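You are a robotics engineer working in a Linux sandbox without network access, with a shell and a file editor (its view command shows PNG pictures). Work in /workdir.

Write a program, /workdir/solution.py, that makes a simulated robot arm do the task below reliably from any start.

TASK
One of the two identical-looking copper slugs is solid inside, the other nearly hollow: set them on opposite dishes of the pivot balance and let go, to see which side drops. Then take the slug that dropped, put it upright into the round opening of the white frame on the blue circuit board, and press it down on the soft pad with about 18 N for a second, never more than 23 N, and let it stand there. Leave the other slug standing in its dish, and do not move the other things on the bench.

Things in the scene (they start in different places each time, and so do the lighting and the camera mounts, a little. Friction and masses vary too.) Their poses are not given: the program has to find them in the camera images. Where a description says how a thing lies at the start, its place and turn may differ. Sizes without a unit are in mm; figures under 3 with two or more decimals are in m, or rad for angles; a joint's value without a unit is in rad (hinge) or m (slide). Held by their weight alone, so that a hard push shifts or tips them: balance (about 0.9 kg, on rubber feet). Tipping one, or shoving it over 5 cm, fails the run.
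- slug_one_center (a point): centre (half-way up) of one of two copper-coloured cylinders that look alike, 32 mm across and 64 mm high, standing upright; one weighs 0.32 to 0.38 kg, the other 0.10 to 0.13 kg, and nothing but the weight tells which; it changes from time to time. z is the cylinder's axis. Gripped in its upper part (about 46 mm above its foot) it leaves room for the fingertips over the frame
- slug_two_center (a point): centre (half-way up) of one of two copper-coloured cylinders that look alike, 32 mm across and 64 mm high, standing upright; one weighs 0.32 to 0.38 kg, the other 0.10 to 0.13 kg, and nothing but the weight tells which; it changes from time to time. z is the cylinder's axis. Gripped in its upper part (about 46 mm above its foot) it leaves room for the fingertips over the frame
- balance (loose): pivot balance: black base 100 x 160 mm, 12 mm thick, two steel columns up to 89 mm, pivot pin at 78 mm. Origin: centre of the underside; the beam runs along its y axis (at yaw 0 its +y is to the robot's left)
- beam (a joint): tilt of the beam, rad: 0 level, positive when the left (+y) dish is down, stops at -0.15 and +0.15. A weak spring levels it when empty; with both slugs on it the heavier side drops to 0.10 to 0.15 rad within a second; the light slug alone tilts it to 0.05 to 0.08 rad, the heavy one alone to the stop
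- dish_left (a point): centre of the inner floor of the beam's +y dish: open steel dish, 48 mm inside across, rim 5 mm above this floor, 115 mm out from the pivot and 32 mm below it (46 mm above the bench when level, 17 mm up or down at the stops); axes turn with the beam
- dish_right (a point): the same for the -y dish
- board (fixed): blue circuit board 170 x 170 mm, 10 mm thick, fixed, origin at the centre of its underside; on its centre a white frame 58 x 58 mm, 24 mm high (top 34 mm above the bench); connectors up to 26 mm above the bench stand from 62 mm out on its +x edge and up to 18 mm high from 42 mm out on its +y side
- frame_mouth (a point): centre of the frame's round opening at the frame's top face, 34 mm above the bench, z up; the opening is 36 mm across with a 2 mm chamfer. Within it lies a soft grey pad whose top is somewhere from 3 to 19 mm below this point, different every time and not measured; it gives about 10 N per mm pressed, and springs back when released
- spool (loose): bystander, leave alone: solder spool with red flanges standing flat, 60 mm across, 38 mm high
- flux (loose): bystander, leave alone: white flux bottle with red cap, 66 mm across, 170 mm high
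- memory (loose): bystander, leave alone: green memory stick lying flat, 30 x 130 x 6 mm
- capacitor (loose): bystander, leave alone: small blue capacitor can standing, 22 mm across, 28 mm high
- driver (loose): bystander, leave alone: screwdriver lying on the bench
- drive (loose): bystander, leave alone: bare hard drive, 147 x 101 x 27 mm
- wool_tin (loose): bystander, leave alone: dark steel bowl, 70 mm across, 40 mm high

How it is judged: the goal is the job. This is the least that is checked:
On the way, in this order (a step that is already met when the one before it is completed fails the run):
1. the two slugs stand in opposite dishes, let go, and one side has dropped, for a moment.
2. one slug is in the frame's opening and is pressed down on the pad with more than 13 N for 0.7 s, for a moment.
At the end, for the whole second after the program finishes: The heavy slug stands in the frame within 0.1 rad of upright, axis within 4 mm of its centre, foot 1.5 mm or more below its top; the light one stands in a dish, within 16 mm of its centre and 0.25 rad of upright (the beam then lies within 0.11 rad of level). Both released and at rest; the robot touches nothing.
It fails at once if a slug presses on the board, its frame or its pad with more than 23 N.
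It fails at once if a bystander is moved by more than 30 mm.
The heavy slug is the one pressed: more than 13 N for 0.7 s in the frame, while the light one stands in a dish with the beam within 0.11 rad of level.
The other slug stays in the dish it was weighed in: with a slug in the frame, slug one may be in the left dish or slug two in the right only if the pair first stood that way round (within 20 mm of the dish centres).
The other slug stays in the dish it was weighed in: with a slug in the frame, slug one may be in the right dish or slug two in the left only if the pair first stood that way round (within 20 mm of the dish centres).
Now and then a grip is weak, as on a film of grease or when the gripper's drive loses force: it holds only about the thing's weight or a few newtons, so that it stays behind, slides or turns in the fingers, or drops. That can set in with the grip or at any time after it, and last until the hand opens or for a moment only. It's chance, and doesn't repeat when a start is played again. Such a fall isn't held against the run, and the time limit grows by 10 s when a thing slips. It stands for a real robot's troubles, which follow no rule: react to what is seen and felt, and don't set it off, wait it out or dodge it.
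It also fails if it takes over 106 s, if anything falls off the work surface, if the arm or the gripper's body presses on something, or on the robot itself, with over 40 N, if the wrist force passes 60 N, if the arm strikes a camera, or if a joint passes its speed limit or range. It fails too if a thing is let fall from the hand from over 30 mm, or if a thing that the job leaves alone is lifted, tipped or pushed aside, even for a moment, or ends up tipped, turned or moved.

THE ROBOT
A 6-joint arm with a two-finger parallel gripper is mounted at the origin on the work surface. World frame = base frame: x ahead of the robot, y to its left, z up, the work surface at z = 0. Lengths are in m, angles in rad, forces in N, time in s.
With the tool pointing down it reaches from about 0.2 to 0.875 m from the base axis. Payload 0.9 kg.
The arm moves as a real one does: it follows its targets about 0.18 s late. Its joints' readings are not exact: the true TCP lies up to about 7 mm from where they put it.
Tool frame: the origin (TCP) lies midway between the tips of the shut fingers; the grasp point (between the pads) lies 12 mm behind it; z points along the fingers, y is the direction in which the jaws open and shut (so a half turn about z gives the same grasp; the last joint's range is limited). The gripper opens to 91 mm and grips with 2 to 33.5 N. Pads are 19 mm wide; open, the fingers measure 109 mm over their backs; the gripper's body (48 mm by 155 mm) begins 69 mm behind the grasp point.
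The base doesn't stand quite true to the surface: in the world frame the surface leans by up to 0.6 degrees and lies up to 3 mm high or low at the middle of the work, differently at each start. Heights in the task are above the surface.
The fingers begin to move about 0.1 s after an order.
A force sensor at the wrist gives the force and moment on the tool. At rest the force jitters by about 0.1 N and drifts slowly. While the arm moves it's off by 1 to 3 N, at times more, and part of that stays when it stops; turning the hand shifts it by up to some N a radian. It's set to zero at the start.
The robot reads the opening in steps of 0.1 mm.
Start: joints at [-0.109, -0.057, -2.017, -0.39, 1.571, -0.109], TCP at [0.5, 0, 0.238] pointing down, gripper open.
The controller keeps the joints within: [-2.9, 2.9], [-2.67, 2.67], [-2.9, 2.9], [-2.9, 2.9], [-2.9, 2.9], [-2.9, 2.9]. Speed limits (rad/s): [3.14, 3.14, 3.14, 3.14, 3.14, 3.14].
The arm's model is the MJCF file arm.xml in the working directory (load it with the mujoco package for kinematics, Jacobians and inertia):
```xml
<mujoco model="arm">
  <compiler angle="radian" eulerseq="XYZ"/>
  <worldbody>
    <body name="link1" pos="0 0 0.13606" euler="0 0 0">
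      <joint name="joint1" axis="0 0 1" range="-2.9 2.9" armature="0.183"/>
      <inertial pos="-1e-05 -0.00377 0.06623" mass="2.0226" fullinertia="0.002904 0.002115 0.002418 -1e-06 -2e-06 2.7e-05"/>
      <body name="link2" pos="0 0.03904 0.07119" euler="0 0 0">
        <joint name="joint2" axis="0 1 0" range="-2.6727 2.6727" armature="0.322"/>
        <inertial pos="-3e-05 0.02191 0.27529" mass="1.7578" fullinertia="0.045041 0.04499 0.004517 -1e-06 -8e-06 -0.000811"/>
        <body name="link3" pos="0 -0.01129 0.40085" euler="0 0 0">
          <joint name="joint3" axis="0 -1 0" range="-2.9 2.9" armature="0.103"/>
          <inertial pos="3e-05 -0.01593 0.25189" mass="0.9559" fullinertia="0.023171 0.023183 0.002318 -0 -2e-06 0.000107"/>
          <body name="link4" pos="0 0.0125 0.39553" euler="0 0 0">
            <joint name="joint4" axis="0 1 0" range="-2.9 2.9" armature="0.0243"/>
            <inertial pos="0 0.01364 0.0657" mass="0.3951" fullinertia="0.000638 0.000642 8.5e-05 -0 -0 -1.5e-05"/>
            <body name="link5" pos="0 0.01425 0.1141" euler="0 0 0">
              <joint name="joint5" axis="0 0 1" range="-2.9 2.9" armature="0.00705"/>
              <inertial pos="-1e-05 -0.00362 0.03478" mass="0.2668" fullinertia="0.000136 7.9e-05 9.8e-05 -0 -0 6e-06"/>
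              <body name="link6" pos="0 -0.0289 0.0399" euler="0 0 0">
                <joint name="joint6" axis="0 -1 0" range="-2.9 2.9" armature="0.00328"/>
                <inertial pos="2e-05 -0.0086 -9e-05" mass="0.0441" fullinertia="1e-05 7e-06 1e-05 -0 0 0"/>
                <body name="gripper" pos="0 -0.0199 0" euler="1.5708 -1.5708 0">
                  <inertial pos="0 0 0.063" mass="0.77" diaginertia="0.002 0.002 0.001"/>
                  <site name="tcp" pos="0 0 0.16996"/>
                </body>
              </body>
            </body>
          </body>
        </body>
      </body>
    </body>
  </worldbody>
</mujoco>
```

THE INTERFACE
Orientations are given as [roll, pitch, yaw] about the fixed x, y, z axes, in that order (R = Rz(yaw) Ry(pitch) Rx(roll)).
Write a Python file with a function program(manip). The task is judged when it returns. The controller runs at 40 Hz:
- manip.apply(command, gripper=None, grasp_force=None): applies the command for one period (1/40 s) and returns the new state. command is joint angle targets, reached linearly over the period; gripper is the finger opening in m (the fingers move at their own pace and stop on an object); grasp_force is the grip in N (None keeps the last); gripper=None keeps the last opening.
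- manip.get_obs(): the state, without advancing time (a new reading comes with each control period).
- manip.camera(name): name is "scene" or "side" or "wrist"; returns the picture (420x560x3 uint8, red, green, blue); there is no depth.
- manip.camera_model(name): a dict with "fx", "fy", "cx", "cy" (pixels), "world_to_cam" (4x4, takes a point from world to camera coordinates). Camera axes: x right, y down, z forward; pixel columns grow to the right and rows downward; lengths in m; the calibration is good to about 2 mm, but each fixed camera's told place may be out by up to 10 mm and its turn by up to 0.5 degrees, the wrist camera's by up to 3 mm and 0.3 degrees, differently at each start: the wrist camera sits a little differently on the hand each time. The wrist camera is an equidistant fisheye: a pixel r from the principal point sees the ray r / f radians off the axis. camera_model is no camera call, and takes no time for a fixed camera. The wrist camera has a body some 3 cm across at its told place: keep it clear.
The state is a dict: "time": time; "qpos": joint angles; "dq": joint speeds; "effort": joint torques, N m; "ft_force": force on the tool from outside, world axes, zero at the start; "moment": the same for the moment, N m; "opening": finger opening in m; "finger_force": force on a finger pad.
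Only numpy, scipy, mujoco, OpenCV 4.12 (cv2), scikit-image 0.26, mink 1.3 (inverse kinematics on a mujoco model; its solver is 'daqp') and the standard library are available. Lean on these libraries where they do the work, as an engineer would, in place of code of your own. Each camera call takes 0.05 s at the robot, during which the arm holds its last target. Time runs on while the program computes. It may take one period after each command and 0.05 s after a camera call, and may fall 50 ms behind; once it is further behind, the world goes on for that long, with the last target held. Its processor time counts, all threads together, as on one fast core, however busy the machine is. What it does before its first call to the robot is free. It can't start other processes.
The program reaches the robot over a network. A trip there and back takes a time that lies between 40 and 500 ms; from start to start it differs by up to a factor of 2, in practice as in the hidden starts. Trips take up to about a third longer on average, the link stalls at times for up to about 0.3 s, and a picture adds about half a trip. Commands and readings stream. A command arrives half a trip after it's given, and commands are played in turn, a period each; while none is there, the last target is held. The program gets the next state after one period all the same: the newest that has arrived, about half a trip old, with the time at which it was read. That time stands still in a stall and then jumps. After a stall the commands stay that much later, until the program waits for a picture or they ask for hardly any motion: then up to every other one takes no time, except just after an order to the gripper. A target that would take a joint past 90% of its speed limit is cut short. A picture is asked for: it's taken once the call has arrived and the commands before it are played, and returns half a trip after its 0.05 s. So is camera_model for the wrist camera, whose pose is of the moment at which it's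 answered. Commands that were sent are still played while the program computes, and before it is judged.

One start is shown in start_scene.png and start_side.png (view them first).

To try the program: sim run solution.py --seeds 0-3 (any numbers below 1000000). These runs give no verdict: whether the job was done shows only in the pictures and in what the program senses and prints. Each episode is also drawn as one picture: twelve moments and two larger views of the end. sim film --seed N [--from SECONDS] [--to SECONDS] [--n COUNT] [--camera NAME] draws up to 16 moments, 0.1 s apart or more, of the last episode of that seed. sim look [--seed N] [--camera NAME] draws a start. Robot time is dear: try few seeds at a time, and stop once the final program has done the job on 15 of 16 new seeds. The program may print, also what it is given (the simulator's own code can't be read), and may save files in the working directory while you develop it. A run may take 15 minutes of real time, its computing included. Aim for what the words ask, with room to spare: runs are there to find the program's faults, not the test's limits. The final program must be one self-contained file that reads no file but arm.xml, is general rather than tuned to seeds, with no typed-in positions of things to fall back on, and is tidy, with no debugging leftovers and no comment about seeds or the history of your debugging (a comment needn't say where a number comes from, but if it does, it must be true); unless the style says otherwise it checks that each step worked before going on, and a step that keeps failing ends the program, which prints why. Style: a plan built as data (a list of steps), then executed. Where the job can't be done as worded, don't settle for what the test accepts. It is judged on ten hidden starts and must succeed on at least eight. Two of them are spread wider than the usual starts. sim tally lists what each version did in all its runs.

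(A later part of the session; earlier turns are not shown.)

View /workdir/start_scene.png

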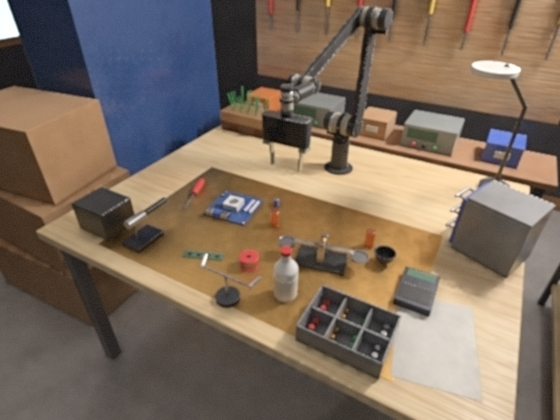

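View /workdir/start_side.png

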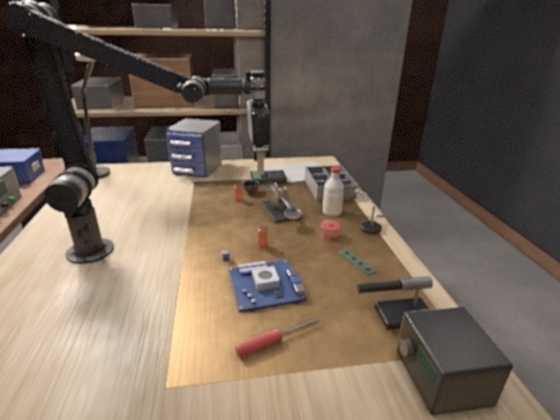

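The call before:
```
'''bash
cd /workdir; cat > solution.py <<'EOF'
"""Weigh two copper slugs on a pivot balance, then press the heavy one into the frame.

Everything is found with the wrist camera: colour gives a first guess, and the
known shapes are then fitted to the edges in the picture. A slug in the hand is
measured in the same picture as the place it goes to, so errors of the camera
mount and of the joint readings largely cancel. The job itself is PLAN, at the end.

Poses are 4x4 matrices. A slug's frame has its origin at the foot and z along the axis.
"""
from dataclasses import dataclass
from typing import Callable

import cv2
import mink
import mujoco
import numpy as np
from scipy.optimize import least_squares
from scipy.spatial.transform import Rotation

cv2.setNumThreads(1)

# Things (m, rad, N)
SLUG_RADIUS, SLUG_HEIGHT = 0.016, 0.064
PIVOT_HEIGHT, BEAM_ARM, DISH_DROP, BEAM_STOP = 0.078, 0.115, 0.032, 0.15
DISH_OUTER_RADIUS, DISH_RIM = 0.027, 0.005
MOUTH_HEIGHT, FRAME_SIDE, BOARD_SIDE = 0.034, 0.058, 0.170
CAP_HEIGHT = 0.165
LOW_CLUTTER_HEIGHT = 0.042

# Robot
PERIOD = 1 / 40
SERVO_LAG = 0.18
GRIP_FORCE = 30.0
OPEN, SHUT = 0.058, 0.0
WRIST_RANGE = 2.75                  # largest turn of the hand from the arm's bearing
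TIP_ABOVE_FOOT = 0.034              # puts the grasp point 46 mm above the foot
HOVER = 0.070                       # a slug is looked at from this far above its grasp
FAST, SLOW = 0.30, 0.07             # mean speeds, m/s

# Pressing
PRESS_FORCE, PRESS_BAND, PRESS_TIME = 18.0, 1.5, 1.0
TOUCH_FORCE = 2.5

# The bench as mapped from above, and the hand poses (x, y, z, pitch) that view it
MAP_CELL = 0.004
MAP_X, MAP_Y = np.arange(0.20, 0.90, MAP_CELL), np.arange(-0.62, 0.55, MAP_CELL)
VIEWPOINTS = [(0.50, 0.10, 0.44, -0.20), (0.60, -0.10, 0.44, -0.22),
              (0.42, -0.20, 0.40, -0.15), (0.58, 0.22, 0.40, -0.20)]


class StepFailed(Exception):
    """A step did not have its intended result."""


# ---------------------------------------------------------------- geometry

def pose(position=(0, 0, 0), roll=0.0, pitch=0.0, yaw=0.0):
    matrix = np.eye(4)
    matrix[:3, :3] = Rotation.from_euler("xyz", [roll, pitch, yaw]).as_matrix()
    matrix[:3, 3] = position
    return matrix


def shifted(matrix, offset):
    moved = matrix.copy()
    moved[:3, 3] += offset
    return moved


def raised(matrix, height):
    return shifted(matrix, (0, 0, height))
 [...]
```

View /workdir/data/v.png

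```text
bal [ 0.6175  0.072  -0.0088] -0.22603897790341923 0.8674033149171271 0.022093065999999828 0.09359791400000006
board [ 0.505  -0.2294  0.034 ] 0.9821837481330424 []
[ 0.5223  0.2269 -0.0064] False 0.7431192660550459 0.052980559999999954
[ 0.4281  0.069  -0.0171] False 0.7248995983935743 0.042472955999999895
bal [ 0.6397  0.0106 -0.0047] -0.0788079680636605 0.8516483516483516 0.011867233000000033 0.0793334240000001
board [ 0.5567 -0.3055  0.034 ] 0.9878109202665442 [array([0.7853, 0.1519])]
[ 0.4766  0.1818 -0.0162] False 0.65748031496063 0.04879028299999999
[ 0.5171  0.0212 -0.012 ] False 0.7194570135746606 0.043378412999999894
bal [ 0.5392  0.1249 -0.0036] -0.24732927595499016 0.9016393442622951 0.013730999999999938 0.061430359999999906
board [ 0.5211 -0.3142  0.034 ] 0.9907095516429228 [array([0.7807, 0.126 ])]
[ 0.4616 -0.0599 -0.0043] False 0.7224264705882353 0.040366051000000125
[ 0.6461  0.0127 -0.0147] False 0.7291666666666666 0.04609187299999973
-- 1
[ 0.4584 -0.06   -0.0039] 0.8883315733896515
bal [ 0.537   0.1248 -0.0014] -0.2336789037610414 0.10136893477003608 0.6421052631578947 [0.5097 0.0103 0.0564] 0.04081687800000022
-- 2
[ 0.4514 -0.062  -0.0256] hold [-0.0055  0.0024  0.0596] [ 0.0836 -0.0055 -0.9965] 0.9488403819918144
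bal [ 0.5353  0.1251 -0.0021] -0.22480847101423843 0.08323786082717821 0.5251396648044693 [0.5092 0.0108 0.0536] 0.03778836199999969
-- 3
[ 0.4531 -0.0621  0.097 ] hold [-0.0036  0.002   0.0528] [ 0.05    0.0012 -0.9987] 0.9344484629294756
bal [ 0.5376  0.1255 -0.0016] -0.2377007668371581 0.1185823579962772 0.67 [0.5099 0.0108 0.0583] 0.03158683000000018
-- 4
[ 0.4505 -0.3238  0.0546] hold [-0.002   0.0013  0.0454] [ 0.1028  0.0021 -0.9947] 0.8850828729281768
mouth [ 0.5196 -0.3166  0.0327] 1.0
-- 5
[ 0.5227 -0.31    0.043 ] hold [0.0008 0.0013 0.0391] [ 0.0364  0.0112 -0.9993] 0.9389478242043733
mouth [ 0.5196 -0.317   0.0325] 1.0
-- 6
[ 0.4579 -0.0619  0.1039] hold [-0.0015  0.0014  0.0462] [ 0.0036  0.0105 -0.9999] 0.932347670250896
bal [ 0.5395  0.1255 -0.0002] -0.258324721425995 0.08683522460880246 0.7045454545454546 [0.5095 0.012  0.0559] 0.029470534000000104
```

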